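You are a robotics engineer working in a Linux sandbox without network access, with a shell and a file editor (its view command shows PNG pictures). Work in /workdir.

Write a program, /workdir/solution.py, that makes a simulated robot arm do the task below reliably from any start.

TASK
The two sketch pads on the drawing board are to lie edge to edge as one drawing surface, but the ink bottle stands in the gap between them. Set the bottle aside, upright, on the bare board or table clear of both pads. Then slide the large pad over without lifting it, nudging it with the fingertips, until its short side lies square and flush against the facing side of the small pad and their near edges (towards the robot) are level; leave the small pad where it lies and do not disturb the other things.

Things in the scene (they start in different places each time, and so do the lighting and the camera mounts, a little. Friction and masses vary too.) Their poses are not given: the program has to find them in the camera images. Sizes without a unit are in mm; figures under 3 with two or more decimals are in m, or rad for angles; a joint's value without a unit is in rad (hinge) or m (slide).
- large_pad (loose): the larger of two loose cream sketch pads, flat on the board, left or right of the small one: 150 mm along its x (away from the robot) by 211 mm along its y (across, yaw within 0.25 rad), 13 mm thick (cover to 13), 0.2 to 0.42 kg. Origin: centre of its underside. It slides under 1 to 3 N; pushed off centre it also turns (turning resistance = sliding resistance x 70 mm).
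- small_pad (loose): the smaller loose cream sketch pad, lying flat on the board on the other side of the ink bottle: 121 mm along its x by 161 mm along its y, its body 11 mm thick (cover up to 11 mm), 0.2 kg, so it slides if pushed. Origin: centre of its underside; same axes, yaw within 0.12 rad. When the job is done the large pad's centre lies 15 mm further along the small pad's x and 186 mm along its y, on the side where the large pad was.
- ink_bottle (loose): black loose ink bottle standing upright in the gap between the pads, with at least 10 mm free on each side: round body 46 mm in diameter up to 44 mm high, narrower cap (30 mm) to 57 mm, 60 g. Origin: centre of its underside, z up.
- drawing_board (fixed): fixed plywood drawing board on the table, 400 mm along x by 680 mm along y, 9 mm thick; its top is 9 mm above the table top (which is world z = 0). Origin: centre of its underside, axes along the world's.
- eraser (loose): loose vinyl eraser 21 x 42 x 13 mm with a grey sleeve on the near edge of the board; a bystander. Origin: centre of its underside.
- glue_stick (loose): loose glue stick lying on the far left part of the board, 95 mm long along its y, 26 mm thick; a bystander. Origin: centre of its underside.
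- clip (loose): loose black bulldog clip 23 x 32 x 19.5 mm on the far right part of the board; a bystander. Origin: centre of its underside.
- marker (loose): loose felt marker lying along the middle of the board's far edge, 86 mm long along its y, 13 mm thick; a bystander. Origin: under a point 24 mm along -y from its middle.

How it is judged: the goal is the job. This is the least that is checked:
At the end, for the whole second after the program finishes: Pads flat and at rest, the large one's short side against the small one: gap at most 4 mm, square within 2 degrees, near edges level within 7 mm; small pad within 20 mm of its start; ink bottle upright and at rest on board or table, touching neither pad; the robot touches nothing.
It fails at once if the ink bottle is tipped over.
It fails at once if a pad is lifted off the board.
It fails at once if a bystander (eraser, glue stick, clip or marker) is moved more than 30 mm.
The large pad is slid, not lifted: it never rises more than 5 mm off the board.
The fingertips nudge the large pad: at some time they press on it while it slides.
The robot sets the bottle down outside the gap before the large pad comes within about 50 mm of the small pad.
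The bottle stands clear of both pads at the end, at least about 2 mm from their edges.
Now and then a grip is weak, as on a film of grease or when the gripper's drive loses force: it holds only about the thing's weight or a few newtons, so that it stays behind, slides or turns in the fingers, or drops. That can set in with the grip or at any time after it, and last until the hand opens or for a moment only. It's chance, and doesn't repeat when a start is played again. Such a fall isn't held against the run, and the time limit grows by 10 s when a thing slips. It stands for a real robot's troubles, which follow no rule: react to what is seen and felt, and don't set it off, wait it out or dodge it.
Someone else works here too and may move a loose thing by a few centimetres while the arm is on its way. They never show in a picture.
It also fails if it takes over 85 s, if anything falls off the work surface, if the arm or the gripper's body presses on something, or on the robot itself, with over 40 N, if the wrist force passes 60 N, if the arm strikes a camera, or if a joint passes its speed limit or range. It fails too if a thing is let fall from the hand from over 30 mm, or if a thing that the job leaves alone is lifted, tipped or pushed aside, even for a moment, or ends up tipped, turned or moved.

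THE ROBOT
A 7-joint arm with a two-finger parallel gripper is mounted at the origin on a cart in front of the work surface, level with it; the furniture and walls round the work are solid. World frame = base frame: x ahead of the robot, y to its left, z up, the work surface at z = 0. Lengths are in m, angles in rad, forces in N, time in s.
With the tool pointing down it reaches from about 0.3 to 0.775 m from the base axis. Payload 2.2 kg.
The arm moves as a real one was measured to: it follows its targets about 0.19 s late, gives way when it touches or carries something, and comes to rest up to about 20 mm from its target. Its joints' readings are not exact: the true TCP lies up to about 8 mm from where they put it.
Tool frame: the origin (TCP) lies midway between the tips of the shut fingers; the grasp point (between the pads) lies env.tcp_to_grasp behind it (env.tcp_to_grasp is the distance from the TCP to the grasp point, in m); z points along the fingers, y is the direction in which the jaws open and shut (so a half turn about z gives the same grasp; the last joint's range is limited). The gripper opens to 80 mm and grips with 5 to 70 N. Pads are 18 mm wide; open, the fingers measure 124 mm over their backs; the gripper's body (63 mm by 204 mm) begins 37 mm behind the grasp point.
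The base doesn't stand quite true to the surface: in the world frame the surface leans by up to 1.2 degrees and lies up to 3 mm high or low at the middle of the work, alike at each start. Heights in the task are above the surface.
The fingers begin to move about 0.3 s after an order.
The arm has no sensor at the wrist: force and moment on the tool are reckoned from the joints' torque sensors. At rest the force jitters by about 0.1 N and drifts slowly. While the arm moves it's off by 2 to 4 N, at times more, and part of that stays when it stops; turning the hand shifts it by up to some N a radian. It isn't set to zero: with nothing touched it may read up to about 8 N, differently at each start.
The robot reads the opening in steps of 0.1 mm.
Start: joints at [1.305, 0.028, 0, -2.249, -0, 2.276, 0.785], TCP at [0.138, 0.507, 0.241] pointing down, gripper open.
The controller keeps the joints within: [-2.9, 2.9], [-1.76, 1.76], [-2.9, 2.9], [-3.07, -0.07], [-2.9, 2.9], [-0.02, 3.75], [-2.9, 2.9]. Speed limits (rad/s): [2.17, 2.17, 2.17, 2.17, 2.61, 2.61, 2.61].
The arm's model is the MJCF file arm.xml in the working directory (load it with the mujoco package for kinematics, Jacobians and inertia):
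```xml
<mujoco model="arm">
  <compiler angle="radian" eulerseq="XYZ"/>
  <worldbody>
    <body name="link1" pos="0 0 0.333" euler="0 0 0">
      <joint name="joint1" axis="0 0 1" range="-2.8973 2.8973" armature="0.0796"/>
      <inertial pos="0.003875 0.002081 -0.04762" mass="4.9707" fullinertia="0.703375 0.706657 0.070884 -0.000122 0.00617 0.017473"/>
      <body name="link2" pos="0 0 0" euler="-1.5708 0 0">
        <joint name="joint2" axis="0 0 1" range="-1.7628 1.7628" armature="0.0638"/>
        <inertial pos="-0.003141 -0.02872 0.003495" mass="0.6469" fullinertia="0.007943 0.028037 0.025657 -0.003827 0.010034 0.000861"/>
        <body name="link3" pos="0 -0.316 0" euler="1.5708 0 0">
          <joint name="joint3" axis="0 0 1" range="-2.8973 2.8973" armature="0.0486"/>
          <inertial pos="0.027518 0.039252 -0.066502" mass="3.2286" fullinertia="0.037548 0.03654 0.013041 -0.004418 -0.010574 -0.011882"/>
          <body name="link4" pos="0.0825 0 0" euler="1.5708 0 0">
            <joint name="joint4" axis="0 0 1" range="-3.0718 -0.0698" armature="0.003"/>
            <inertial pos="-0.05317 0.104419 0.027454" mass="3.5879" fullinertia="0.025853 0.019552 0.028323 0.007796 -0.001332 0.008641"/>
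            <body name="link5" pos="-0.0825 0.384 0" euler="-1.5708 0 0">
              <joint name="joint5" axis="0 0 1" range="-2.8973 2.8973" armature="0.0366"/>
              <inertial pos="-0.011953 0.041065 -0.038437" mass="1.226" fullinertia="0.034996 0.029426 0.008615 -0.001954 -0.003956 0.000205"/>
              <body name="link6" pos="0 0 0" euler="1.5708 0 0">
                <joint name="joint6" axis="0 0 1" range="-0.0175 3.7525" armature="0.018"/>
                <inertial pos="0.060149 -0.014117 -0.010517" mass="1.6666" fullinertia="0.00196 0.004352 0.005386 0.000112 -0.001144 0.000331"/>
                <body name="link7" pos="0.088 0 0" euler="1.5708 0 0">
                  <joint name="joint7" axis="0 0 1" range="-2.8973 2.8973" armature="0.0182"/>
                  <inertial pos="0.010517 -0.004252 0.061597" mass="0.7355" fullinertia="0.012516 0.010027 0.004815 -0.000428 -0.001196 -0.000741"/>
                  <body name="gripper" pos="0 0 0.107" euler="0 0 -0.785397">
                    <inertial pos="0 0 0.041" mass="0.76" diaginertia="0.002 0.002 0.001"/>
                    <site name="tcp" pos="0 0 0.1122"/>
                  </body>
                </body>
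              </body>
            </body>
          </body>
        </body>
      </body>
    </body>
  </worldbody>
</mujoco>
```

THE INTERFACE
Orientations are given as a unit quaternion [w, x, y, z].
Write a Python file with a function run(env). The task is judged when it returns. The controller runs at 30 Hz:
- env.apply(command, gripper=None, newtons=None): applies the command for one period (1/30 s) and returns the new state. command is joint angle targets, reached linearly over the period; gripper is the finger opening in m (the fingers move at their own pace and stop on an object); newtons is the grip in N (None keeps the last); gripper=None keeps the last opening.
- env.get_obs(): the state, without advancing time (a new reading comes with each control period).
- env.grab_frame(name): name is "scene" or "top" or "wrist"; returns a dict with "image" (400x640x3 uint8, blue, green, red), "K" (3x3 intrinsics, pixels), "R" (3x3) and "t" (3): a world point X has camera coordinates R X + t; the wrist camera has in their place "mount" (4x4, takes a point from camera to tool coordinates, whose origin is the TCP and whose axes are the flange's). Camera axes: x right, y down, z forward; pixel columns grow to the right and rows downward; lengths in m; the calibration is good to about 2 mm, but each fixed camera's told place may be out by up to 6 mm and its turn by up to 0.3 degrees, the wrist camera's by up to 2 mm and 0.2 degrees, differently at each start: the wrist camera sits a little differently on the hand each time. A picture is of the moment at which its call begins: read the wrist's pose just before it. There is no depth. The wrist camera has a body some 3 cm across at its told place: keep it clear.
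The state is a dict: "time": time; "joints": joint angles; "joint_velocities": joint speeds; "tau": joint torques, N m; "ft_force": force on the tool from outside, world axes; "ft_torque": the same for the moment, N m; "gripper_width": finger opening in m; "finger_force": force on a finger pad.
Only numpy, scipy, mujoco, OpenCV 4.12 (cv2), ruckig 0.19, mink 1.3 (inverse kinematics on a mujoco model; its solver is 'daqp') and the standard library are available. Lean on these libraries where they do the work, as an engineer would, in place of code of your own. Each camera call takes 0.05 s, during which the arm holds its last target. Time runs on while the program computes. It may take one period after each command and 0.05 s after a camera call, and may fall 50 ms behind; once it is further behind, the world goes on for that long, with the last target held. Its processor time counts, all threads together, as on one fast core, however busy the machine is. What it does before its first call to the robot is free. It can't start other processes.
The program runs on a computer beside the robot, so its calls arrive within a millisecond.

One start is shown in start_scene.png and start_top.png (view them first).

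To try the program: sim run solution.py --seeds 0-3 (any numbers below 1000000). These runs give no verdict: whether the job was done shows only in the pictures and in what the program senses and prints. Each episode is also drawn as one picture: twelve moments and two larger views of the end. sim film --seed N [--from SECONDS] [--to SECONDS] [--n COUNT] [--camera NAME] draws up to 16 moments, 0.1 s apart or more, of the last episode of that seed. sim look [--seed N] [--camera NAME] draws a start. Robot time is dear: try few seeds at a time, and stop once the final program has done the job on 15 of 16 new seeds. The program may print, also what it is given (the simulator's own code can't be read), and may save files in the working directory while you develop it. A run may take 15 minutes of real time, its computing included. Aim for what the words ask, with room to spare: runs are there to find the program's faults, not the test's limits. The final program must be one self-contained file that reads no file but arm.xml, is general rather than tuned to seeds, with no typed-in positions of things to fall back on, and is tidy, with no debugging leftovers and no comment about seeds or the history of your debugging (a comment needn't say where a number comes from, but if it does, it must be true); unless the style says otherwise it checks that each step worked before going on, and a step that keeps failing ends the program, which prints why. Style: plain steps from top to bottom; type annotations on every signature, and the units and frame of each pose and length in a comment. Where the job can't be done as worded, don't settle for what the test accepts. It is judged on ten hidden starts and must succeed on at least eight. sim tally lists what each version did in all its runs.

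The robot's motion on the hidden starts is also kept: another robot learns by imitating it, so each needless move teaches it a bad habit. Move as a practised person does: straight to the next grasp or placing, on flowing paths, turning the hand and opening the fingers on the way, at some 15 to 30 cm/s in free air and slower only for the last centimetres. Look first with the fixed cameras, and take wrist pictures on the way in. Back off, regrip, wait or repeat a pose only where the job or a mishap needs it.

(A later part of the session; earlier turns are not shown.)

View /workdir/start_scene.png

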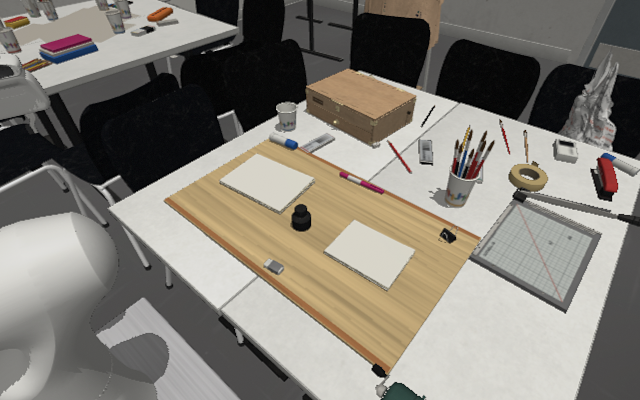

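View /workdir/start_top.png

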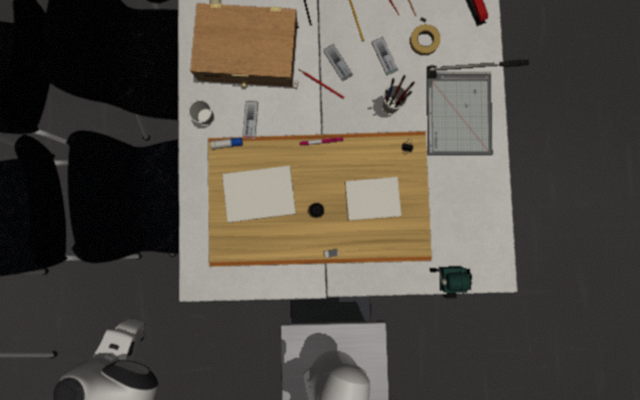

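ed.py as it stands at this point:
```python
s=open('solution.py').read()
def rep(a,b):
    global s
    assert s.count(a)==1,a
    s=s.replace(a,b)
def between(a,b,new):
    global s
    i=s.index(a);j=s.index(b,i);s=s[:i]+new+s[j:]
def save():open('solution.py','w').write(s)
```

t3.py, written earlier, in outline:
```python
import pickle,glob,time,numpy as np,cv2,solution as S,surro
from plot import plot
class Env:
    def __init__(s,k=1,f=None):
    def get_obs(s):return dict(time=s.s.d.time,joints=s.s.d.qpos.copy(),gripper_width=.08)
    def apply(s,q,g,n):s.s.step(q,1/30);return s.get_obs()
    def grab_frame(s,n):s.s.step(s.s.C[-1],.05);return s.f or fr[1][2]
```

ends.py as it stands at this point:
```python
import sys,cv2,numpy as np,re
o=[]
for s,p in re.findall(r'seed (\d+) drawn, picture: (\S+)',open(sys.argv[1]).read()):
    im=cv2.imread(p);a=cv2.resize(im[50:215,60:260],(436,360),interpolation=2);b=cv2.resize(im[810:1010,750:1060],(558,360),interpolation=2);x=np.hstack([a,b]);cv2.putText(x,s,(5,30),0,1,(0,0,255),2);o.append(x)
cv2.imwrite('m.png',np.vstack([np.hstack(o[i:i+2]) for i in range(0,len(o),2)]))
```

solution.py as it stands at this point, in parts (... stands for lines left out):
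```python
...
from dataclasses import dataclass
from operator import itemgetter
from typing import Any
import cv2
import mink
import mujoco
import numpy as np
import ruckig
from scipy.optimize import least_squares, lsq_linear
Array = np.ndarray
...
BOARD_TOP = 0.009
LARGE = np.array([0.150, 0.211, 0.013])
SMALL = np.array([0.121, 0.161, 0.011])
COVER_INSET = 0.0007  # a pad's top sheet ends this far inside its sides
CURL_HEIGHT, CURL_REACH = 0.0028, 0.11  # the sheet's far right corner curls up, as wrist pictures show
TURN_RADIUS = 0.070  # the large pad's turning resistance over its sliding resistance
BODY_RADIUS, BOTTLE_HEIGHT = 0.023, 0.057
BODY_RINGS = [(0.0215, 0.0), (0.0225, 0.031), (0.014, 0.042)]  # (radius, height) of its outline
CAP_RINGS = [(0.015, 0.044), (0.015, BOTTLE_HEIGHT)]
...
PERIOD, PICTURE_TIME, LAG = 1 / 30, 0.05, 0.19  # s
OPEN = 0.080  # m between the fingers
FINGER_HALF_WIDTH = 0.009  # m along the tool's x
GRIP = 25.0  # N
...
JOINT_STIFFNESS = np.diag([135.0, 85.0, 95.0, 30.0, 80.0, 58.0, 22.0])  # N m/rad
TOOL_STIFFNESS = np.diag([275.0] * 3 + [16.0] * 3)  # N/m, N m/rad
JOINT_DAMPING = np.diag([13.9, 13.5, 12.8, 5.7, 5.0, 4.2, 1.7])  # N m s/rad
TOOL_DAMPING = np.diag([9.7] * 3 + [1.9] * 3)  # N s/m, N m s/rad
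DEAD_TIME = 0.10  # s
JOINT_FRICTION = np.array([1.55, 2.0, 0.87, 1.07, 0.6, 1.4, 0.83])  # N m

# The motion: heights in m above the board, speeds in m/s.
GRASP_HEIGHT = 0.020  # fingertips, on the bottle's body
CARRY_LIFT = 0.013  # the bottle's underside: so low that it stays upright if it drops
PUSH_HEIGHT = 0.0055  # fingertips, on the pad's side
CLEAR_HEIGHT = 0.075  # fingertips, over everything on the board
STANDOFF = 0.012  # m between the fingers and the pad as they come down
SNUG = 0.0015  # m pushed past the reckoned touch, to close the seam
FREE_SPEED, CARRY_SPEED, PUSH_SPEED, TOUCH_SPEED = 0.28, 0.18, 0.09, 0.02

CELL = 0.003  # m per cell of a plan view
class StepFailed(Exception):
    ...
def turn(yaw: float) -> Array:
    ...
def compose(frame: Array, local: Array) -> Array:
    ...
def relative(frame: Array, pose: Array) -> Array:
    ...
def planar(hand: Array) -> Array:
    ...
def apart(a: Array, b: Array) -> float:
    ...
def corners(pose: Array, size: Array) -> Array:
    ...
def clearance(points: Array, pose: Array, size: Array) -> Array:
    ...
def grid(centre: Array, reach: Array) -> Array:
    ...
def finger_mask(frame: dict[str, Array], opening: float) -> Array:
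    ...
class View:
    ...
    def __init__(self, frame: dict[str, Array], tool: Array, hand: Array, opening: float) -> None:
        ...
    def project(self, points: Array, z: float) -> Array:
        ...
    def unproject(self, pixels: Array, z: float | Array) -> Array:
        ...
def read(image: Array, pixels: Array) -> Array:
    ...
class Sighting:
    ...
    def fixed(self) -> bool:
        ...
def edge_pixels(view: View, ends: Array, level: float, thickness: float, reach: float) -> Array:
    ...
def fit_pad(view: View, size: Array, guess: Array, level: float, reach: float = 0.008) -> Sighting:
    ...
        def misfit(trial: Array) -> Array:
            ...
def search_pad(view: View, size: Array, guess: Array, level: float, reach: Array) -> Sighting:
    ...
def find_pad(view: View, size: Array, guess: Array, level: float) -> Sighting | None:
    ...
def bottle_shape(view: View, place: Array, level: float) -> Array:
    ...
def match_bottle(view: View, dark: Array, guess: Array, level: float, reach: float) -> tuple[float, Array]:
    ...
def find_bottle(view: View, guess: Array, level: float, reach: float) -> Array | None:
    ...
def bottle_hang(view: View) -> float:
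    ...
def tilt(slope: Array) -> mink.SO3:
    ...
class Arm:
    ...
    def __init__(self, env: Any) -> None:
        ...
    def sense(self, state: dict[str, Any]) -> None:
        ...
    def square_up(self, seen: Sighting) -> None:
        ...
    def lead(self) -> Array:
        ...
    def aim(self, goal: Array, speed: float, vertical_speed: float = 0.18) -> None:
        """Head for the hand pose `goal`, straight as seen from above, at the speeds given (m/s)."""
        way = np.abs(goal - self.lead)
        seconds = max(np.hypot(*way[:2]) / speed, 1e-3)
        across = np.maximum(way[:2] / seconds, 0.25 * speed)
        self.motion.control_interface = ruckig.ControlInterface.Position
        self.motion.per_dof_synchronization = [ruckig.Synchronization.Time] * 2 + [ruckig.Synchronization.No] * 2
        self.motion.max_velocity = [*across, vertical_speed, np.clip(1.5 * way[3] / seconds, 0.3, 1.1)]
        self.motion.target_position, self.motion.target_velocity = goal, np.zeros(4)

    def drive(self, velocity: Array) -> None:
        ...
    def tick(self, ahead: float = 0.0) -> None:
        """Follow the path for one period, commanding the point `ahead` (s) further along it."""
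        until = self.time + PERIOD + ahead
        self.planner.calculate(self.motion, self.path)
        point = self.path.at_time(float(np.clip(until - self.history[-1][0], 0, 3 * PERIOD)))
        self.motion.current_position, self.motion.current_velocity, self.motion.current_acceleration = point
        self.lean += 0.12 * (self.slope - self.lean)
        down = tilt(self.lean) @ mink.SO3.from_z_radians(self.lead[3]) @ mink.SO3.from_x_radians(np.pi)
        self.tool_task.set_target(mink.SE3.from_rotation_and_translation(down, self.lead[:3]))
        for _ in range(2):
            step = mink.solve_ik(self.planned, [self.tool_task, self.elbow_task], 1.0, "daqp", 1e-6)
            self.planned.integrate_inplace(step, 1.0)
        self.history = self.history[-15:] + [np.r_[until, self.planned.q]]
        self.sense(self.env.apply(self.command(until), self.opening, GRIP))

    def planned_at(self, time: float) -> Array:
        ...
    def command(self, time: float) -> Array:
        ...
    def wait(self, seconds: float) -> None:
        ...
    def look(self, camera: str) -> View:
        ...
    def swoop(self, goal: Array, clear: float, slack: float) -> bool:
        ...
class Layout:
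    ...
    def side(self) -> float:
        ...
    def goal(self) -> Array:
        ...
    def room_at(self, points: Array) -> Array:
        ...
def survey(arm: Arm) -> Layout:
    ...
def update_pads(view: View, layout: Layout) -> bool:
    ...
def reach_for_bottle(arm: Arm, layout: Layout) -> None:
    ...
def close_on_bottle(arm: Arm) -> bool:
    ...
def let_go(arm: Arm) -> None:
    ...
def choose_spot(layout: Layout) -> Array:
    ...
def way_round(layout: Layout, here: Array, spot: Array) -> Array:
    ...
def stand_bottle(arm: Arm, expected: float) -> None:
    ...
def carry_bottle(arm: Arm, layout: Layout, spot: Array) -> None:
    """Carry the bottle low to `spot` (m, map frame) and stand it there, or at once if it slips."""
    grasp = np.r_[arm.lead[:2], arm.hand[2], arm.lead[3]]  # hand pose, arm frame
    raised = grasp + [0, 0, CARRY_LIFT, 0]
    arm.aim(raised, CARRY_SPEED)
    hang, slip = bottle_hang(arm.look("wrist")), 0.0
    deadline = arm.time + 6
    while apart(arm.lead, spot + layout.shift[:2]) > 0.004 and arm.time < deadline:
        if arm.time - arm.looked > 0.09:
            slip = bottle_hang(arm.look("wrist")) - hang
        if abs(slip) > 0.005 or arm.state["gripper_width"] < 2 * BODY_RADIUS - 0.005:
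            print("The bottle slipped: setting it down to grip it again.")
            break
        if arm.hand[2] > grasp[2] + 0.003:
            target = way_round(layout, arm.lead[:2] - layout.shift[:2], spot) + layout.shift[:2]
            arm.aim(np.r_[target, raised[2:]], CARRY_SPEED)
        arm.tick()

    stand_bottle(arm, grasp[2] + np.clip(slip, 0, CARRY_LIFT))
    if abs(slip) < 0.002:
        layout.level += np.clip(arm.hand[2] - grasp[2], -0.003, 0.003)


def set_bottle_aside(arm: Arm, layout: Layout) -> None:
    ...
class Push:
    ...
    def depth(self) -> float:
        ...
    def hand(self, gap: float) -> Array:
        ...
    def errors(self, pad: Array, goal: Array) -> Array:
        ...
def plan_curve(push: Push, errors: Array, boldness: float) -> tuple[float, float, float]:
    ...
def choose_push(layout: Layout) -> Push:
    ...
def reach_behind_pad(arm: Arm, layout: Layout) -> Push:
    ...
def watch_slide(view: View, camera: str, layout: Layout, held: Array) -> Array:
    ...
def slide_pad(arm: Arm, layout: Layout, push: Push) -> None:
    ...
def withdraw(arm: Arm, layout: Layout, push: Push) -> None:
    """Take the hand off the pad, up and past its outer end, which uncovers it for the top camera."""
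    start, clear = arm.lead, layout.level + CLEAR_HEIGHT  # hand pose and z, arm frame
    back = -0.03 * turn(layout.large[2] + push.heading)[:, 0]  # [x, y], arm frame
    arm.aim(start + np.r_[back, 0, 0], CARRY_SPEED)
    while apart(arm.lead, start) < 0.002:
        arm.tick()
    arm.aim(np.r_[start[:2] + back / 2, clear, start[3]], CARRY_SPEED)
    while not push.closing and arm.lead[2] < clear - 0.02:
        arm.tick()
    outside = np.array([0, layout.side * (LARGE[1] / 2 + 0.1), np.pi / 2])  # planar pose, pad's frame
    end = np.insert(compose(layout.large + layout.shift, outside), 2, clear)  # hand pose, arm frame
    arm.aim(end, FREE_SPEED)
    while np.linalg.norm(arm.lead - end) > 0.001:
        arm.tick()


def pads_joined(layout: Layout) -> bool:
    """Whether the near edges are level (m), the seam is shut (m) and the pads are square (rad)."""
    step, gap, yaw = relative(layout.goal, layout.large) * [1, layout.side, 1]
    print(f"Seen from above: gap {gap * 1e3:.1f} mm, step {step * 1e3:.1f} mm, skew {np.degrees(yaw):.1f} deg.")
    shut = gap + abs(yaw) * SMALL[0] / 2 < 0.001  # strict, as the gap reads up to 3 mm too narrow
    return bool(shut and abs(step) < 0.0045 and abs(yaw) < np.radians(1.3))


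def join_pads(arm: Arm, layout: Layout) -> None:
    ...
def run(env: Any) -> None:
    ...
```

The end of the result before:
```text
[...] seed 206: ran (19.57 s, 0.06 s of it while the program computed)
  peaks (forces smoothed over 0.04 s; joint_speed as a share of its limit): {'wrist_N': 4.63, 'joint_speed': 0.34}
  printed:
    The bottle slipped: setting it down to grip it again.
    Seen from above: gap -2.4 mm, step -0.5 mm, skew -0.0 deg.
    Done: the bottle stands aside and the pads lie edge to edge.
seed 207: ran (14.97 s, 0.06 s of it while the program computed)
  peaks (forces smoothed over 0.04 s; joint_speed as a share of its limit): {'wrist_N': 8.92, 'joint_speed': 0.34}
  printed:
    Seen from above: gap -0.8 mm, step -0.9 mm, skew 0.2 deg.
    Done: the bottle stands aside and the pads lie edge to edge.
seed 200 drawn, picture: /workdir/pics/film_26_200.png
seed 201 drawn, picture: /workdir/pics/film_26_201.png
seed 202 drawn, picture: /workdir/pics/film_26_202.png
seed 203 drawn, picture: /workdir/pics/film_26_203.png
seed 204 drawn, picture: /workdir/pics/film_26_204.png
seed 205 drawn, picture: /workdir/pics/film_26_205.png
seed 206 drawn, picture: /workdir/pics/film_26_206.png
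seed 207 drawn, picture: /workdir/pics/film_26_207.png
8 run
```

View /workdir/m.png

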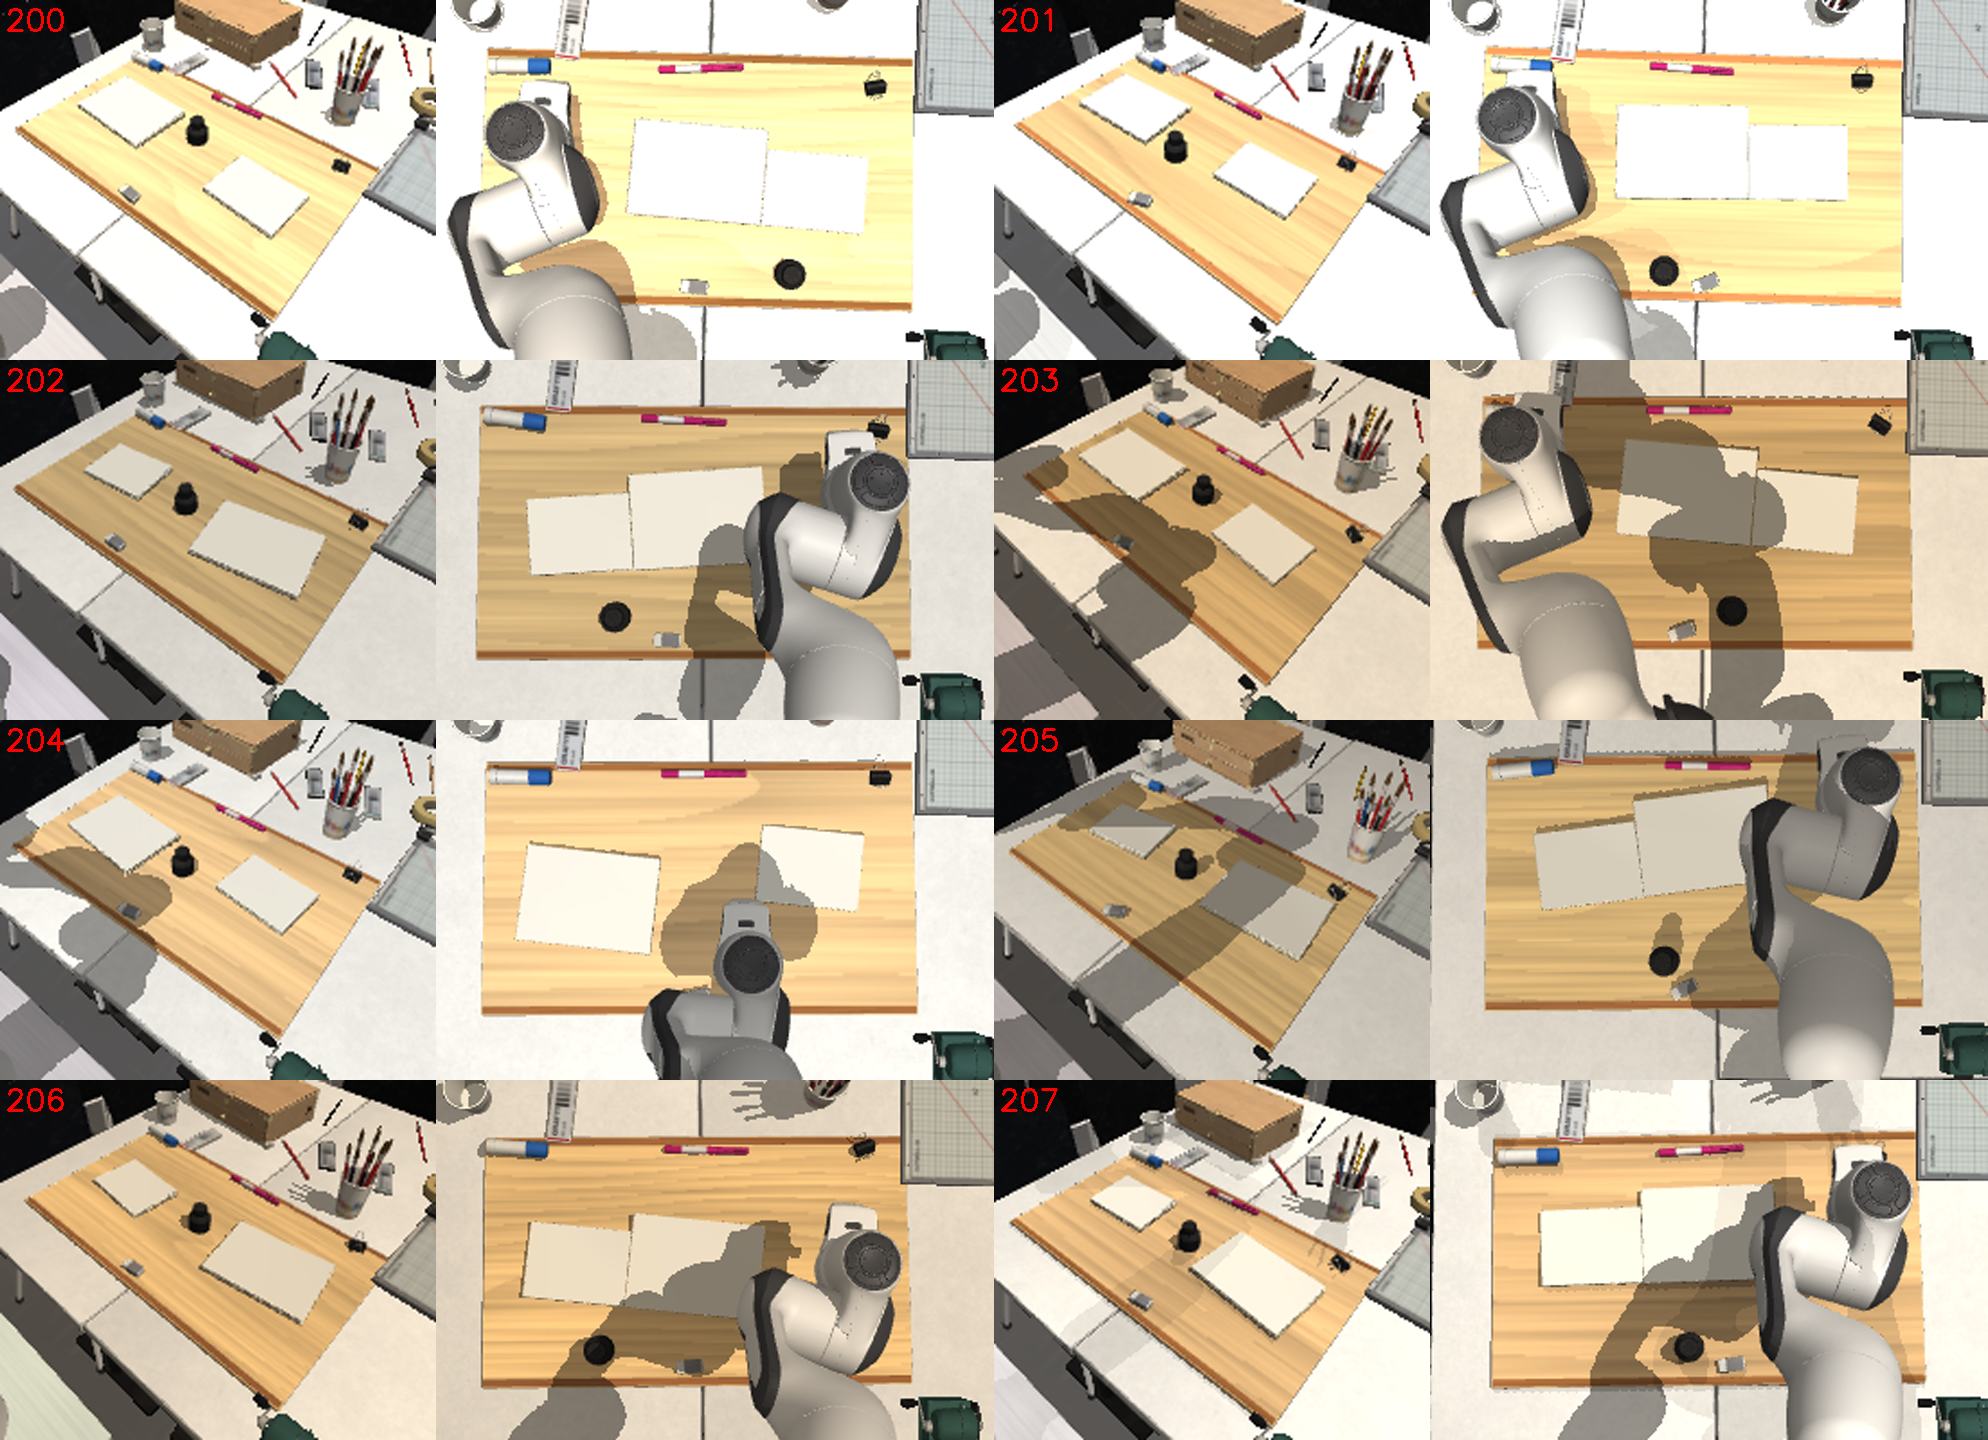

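```bash
cd /workdir; python - <<'E'
from ed import *
rep("        self.planner.calculate(self.motion, self.path)\n","""        try:
            self.planner.calculate(self.motion, self.path)
        except ruckig.RuckigError:  # a vanishingly short move cannot always be synchronised
            self.motion.per_dof_synchronization = [ruckig.Synchronization.No] * 4
            self.planner.calculate(self.motion, self.path)
""")
rep("        point = self.path.at_time(float(np.clip(until - self.history[-1][0], 0, 3 * PERIOD)))\n","        point = np.round(self.path.at_time(float(np.clip(until - self.history[-1][0], 0, 3 * PERIOD))), 9)\n")
rep("self.motion.target_velocity = goal, np.zeros(4)","self.motion.target_velocity = np.round(goal, 9), np.zeros(4)")
rep("outside = np.array([0, layout.side","outside = np.array([-0.035, layout.side")
rep("< 0.001  # strict","< 0.0015  # strict")
save()
E
cat > t12.py <<'E'
from t3 import *
import ruckig
a=S.Arm(Env());r=np.random.default_rng(0);m=a.motion;e1=e2=n=0;home=a.lead
for k in range(25000):
    g=a.lead+r.normal(size=4)*10**r.uniform(-9,-.7,4)*(r.random(4)>.3);sp=r.choice([.02,.18,.28]);mode=r.integers(4);a.aim(g,sp)
    for i in range(r.integers(1,45)):
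        if mode==0:a.aim(g,sp,r.uniform(.02,.18))
        if mode==1:a.swoop(g,g[2]+.06,.012)
        if mode==2:a.drive(r.normal(size=4)*.05*(k%2))
        n+=1
        try:res=a.planner.calculate(m,a.path)
        except ruckig.RuckigError:
            e1+=1;m.per_dof_synchronization=[ruckig.Synchronization.No]*4
            try:a.planner.calculate(m,a.path)
            except ruckig.RuckigError as e:e2+=1;print(e) if e2<2 else 0
        m.current_position,m.current_velocity,m.current_acceleration=np.round(a.path.at_time(r.choice([1/30,.0583])),9)
print(n,e1,e2)
E
python t12.py; sim film --seed 206 --from 4 --to 10 --n 12 --camera wrist
```

```text
564483 0 0
picture: /workdir/pics/part_0_206.png
```

View /workdir/pics/part_0_206.png

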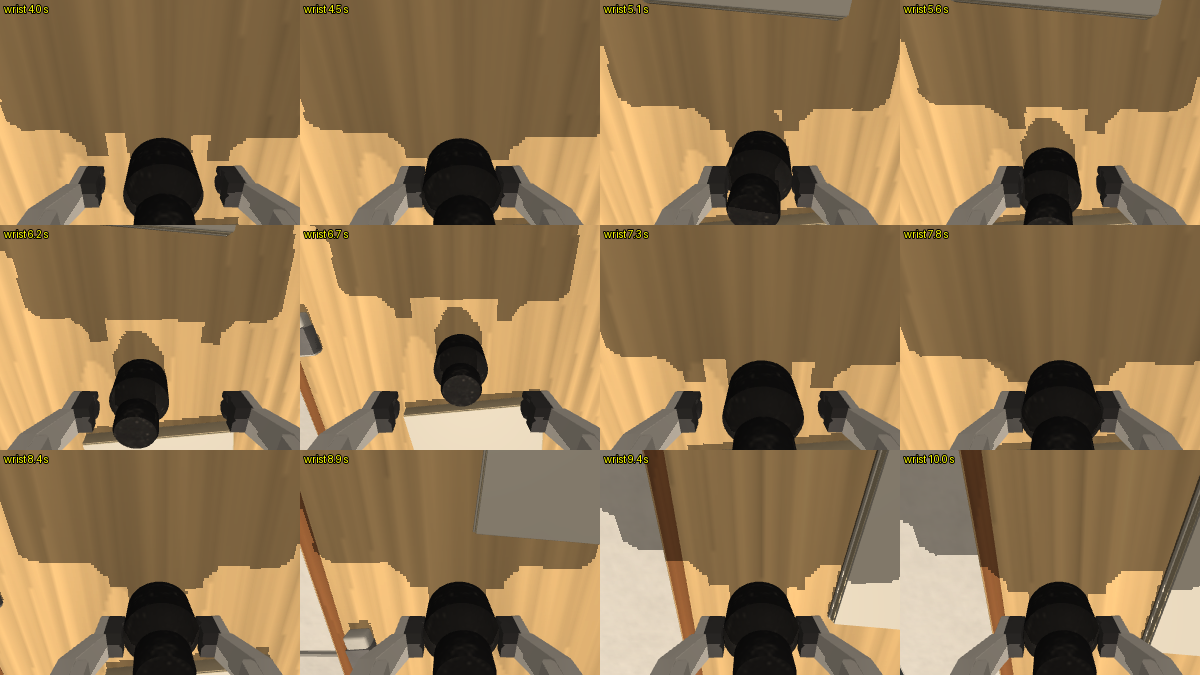

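```bash
cd /workdir; python - <<'E'
from ed import *
rep("CARRY_LIFT = 0.013","CARRY_LIFT = 0.011")
rep('''    hang, slip = bottle_hang(arm.look("wrist")), 0.0
    deadline = arm.time + 6
''','''    hang, slip = bottle_hang(arm.look("wrist")), 0.0  # m, downwards in the hand
    lifted, deadline = False, arm.time + 6
''')
rep('''        if arm.time - arm.looked > 0.09:
            slip = bottle_hang(arm.look("wrist")) - hang
        if abs(slip) > 0.005 or''','''        if arm.time - arm.looked > 0.09 and (lifted or arm.hand[2] > grasp[2] + 0.004):
            slip, lifted = bottle_hang(arm.look("wrist")) - hang, True
        if abs(slip) > 0.0035 or''')
rep("        if arm.hand[2] > grasp[2] + 0.003:\n","        if lifted:\n")
save()
E
sim run solution.py --seeds 300-307 | tee f1.txt | grep -v drawn; python ends.py f1.txt
```

View /workdir/m.png

```text
seed 300: ran (15.54 s, 0.06 s of it while the program computed)
  peaks (forces smoothed over 0.04 s; joint_speed as a share of its limit): {'wrist_N': 10.36, 'joint_speed': 0.34}
  printed:
    Seen from above: gap -0.9 mm, step 1.1 mm, skew -0.2 deg.
    Done: the bottle stands aside and the pads lie edge to edge.
seed 301: ran (16.64 s, 0.06 s of it while the program computed)
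  peaks (forces smoothed over 0.04 s; joint_speed as a share of its limit): {'wrist_N': 10.42, 'joint_speed': 0.34}
  printed:
    Seen from above: gap -1.1 mm, step -1.8 mm, skew -0.3 deg.
    Done: the bottle stands aside and the pads lie edge to edge.
seed 302: ran (15.05 s, 0.07 s of it while the program computed)
  peaks (forces smoothed over 0.04 s; joint_speed as a share of its limit): {'wrist_N': 10.69, 'joint_speed': 0.34}
  printed:
    Seen from above: gap -1.8 mm, step -0.3 mm, skew 0.0 deg.
    Done: the bottle stands aside and the pads lie edge to edge.
seed 303: ran (16.17 s, 0.06 s of it while the program computed)
  peaks (forces smoothed over 0.04 s; joint_speed as a share of its limit): {'wrist_N': 9.75, 'joint_speed': 0.34}
  printed:
    Seen from above: gap -2.6 mm, step 0.4 mm, skew -0.6 deg.
    Done: the bottle stands aside and the pads lie edge to edge.
seed 304: ran (15.42 s, 0.06 s of it while the program computed)
  peaks (forces smoothed over 0.04 s; joint_speed as a share of its limit): {'wrist_N': 9.02, 'joint_speed': 0.38}
  printed:
    Seen from above: gap -1.6 mm, step -0.3 mm, skew -0.1 deg.
    Done: the bottle stands aside and the pads lie edge to edge.
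seed 305: ran (16.72 s, 0.06 s of it while the program computed)
  peaks (forces smoothed over 0.04 s; joint_speed as a share of its limit): {'wrist_N': 9.63, 'joint_speed': 0.34}
  printed:
    Seen from above: gap -0.8 mm, step -0.3 mm, skew -0.1 deg.
    Done: the bottle stands aside and the pads lie edge to edge.
seed 306: ran (15.16 s, 0.06 s of it while the program computed)
  peaks (forces smoothed over 0.04 s; joint_speed as a share of its limit): {'wrist_N': 8.44, 'joint_speed': 0.34}
  printed:
    Seen from above: gap -2.3 mm, step -0.9 mm, skew -0.3 deg.
    Done: the bottle stands aside and the pads lie edge to edge.
seed 307: ran (15.52 s, 0.06 s of it while the program computed)
  peaks (forces smoothed over 0.04 s; joint_speed as a share of its limit): {'wrist_N': 9.31, 'joint_speed': 0.36}
  printed:
    Seen from above: gap -1.0 mm, step -1.0 mm, skew -0.2 deg.
    Done: the bottle stands aside and the pads lie edge to edge.
8 run
```

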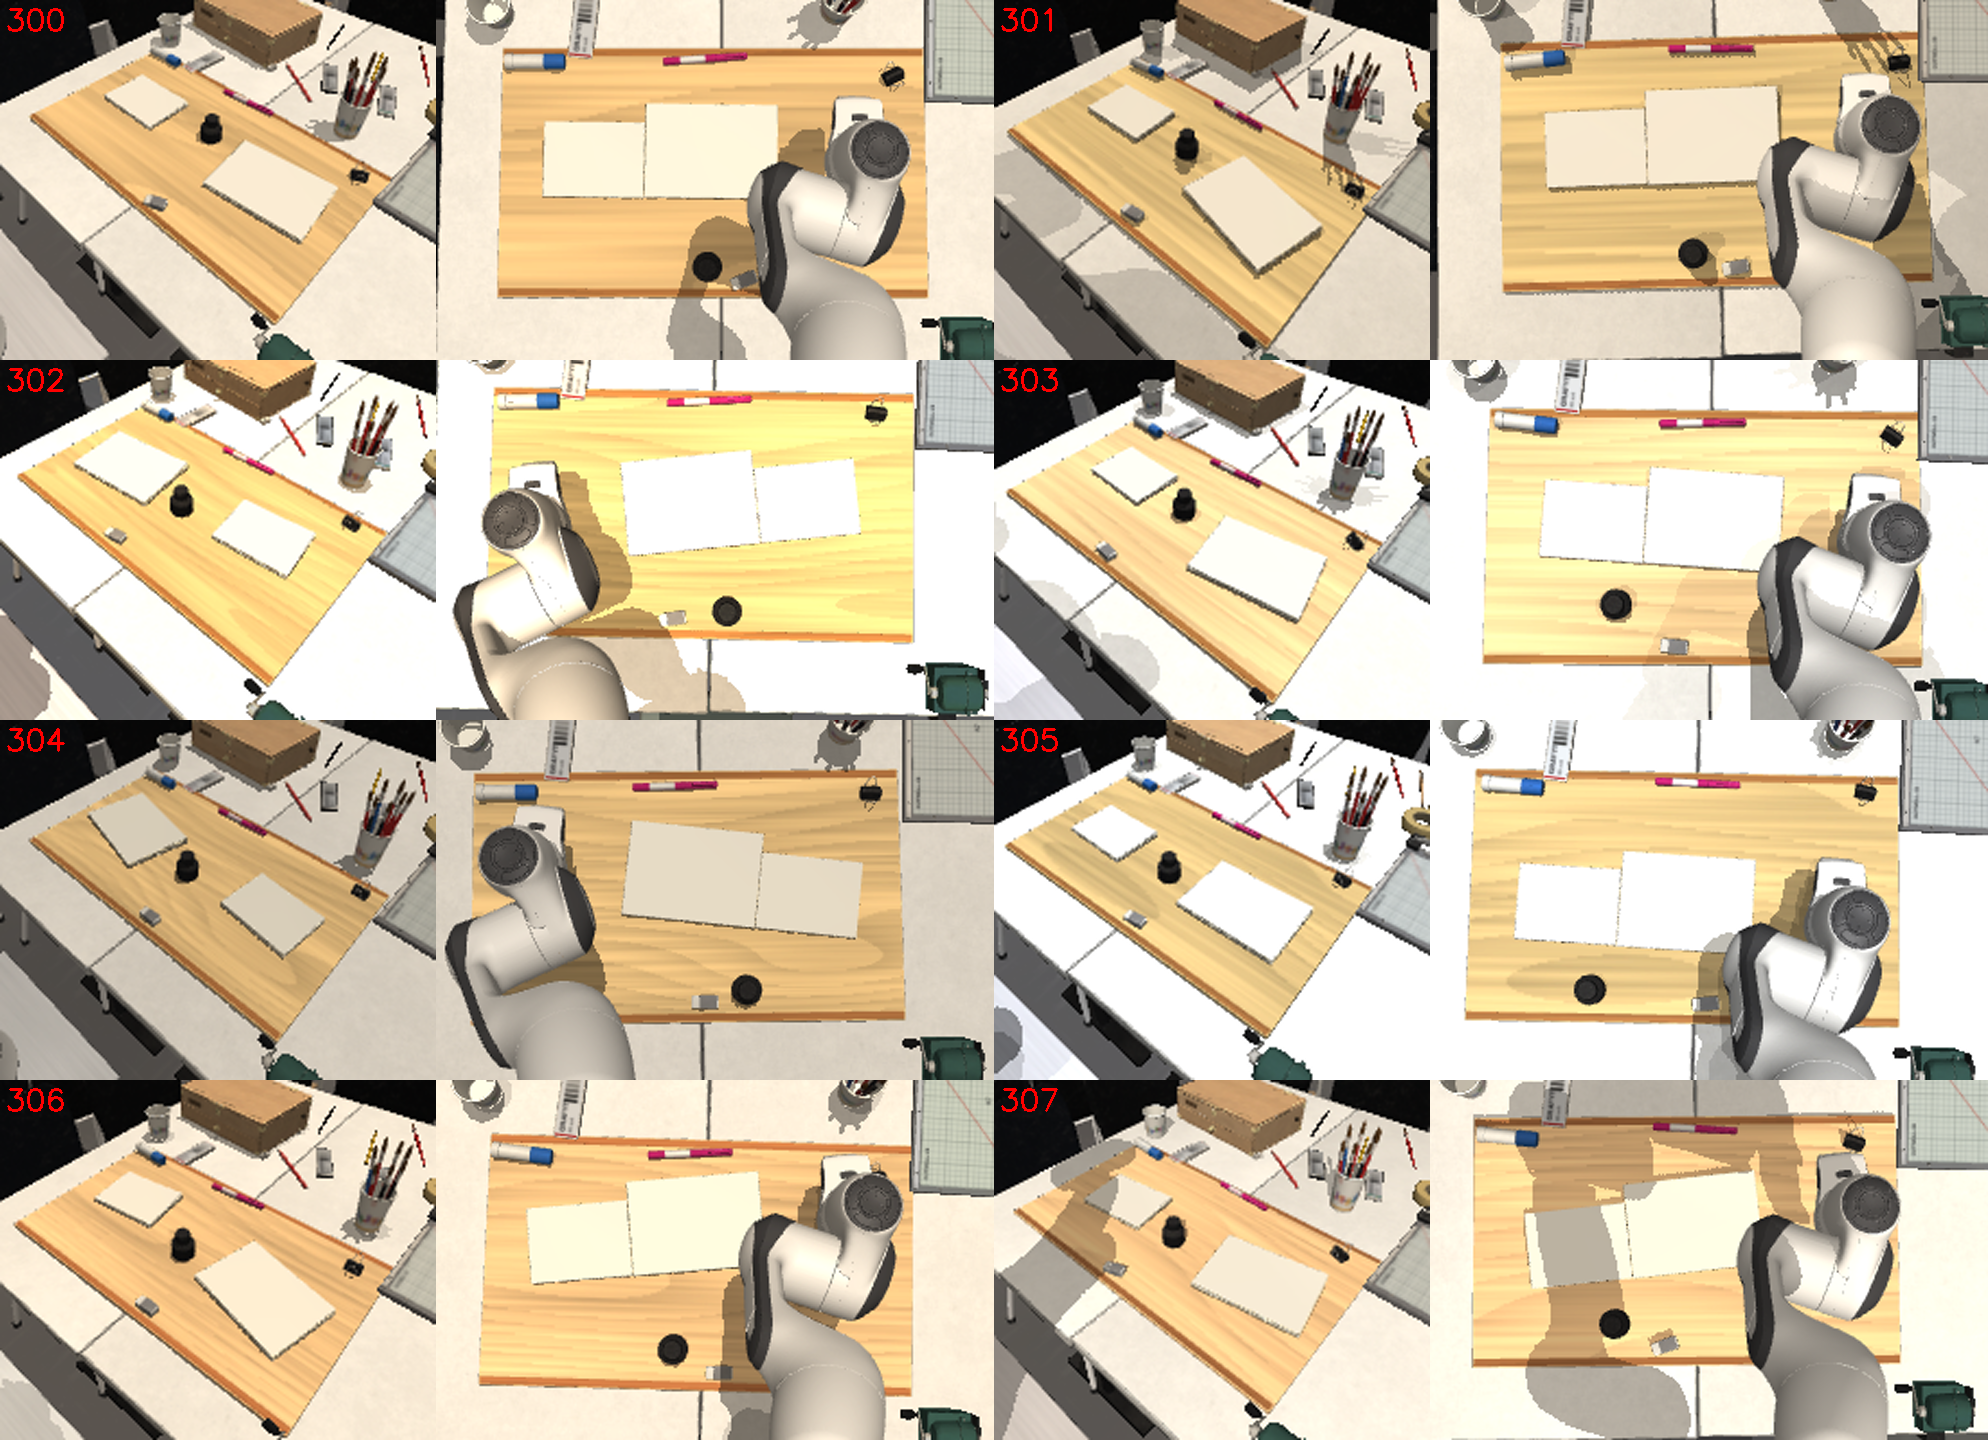

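```bash
cd /workdir; sim run solution.py --seeds 308-315 | tee f2.txt | grep -v drawn; python ends.py f2.txt; sim tally; grep -n -i -E "seed|debug|lambda" solution.py; python -m pyflakes solution.py 2>&1 | head -3
```

View /workdir/m.png

```text
seed 308: ran (14.93 s, 0.07 s of it while the program computed)
  peaks (forces smoothed over 0.04 s; joint_speed as a share of its limit): {'wrist_N': 8.86, 'joint_speed': 0.34}
  printed:
    Seen from above: gap -2.4 mm, step -0.7 mm, skew 0.1 deg.
    Done: the bottle stands aside and the pads lie edge to edge.
seed 309: ran (16.13 s, 0.07 s of it while the program computed)
  peaks (forces smoothed over 0.04 s; joint_speed as a share of its limit): {'wrist_N': 7.6, 'joint_speed': 0.34}
  printed:
    Seen from above: gap -1.3 mm, step 0.2 mm, skew -0.1 deg.
    Done: the bottle stands aside and the pads lie edge to edge.
seed 310: ran (15.83 s, 0.07 s of it while the program computed)
  peaks (forces smoothed over 0.04 s; joint_speed as a share of its limit): {'wrist_N': 8.62, 'joint_speed': 0.34}
  printed:
    Seen from above: gap -0.9 mm, step -0.8 mm, skew 0.3 deg.
    Done: the bottle stands aside and the pads lie edge to edge.
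seed 311: ran (16.03 s, 0.07 s of it while the program computed)
  peaks (forces smoothed over 0.04 s; joint_speed as a share of its limit): {'wrist_N': 10.76, 'joint_speed': 0.37}
  printed:
    Seen from above: gap -0.7 mm, step 0.3 mm, skew -0.0 deg.
    Done: the bottle stands aside and the pads lie edge to edge.
seed 312: ran (15.87 s, 0.06 s of it while the program computed)
  peaks (forces smoothed over 0.04 s; joint_speed as a share of its limit): {'wrist_N': 8.68, 'joint_speed': 0.34}
  printed:
    Seen from above: gap -1.4 mm, step -0.5 mm, skew -0.0 deg.
    Done: the bottle stands aside and the pads lie edge to edge.
seed 313: ran (15.99 s, 0.06 s of it while the program computed)
  peaks (forces smoothed over 0.04 s; joint_speed as a share of its limit): {'wrist_N': 8.38, 'joint_speed': 0.34}
  printed:
    Seen from above: gap -1.0 mm, step -1.0 mm, skew 0.2 deg.
    Done: the bottle stands aside and the pads lie edge to edge.
seed 314: ran (15.52 s, 0.06 s of it while the program computed)
  peaks (forces smoothed over 0.04 s; joint_speed as a share of its limit): {'wrist_N': 7.67, 'joint_speed': 0.34}
  printed:
    Seen from above: gap -2.0 mm, step -0.3 mm, skew 0.1 deg.
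    Done: the bottle stands aside and the pads lie edge to edge.
seed 315: ran (16.12 s, 0.06 s of it while the program computed)
  peaks (forces smoothed over 0.04 s; joint_speed as a share of its limit): {'wrist_N': 9.26, 'joint_speed': 0.38}
  printed:
    Seen from above: gap -1.3 mm, step -1.0 mm, skew -0.0 deg.
    Done: the bottle stands aside and the pads lie edge to edge.
8 run
version 1, probe.py: 3 runs, on seeds 4-6; peak wrist force 0 N, highest fall 0 mm, largest shift of a thing to be left alone 0 mm
version 2, tour.py: 1 runs, on seeds 5; peak wrist force 12 N, highest fall 0 mm, largest shift of a thing to be left alone 0 mm
version 3, dev.py: 1 runs, on seeds 5; peak wrist force 2 N, highest fall 0 mm, largest shift of a thing to be left alone 0 mm
version 4, dev.py: 1 runs, on seeds 5; peak wrist force 4 N, highest fall 0 mm, largest shift of a thing to be left alone 0 mm
version 5, dev.py: 1 runs, on seeds 5; peak wrist force 2 N, highest fall 0 mm, largest shift of a thing to be left alone 1 mm
version 6, dev.py: 4 runs, on seeds 0-3; peak wrist force 12 N, highest fall 0 mm, largest shift of a thing to be left alone 0 mm
version 7, dev.py: 2 runs, on seeds 7,11; peak wrist force 15 N, highest fall 8 mm, largest shift of a thing to be left alone 1 mm
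version 8, dev.py: 1 runs, on seeds 11; peak wrist force 13 N, highest fall 8 mm, largest shift of a thing to be left alone 0 mm
version 9, solution.py: 4 runs, on seeds 100-103; peak wrist force 10 N, highest fall 0 mm, largest shift of a thing to be left alone 1 mm
version 10, solution.py: 8 runs, on seeds 200-207; peak wrist force 9 N, highest fall 0 mm, largest shift of a thing to be left alone 1 mm
version 11, solution.py as it stands: 16 runs, on seeds 300-315; peak wrist force 11 N, highest fall 0 mm, largest shift of a thing to be left alone 2 mm
```

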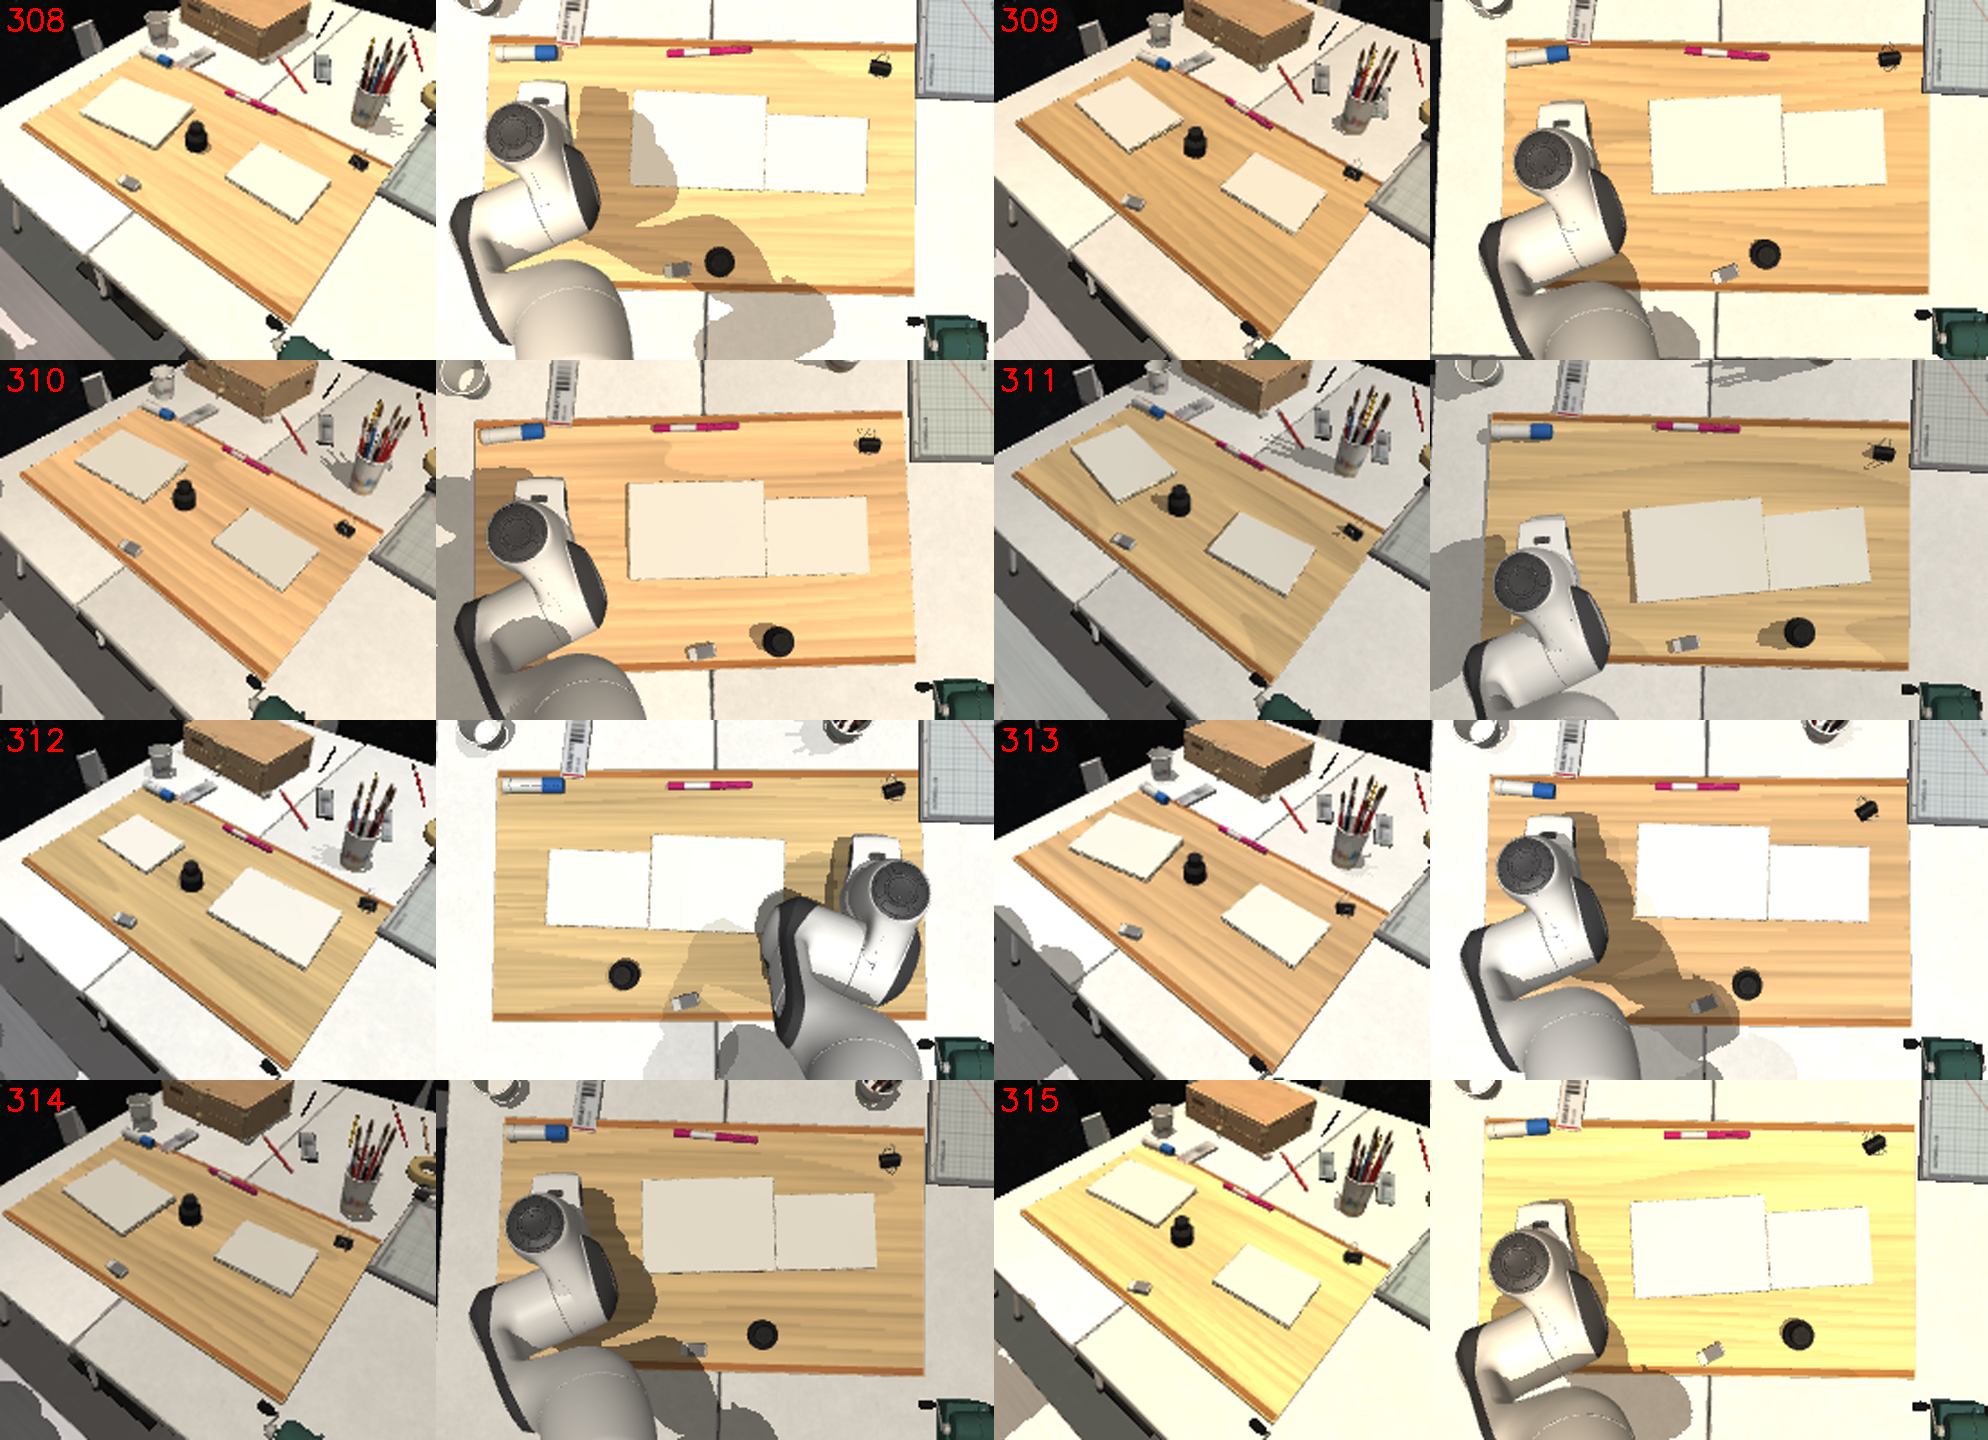

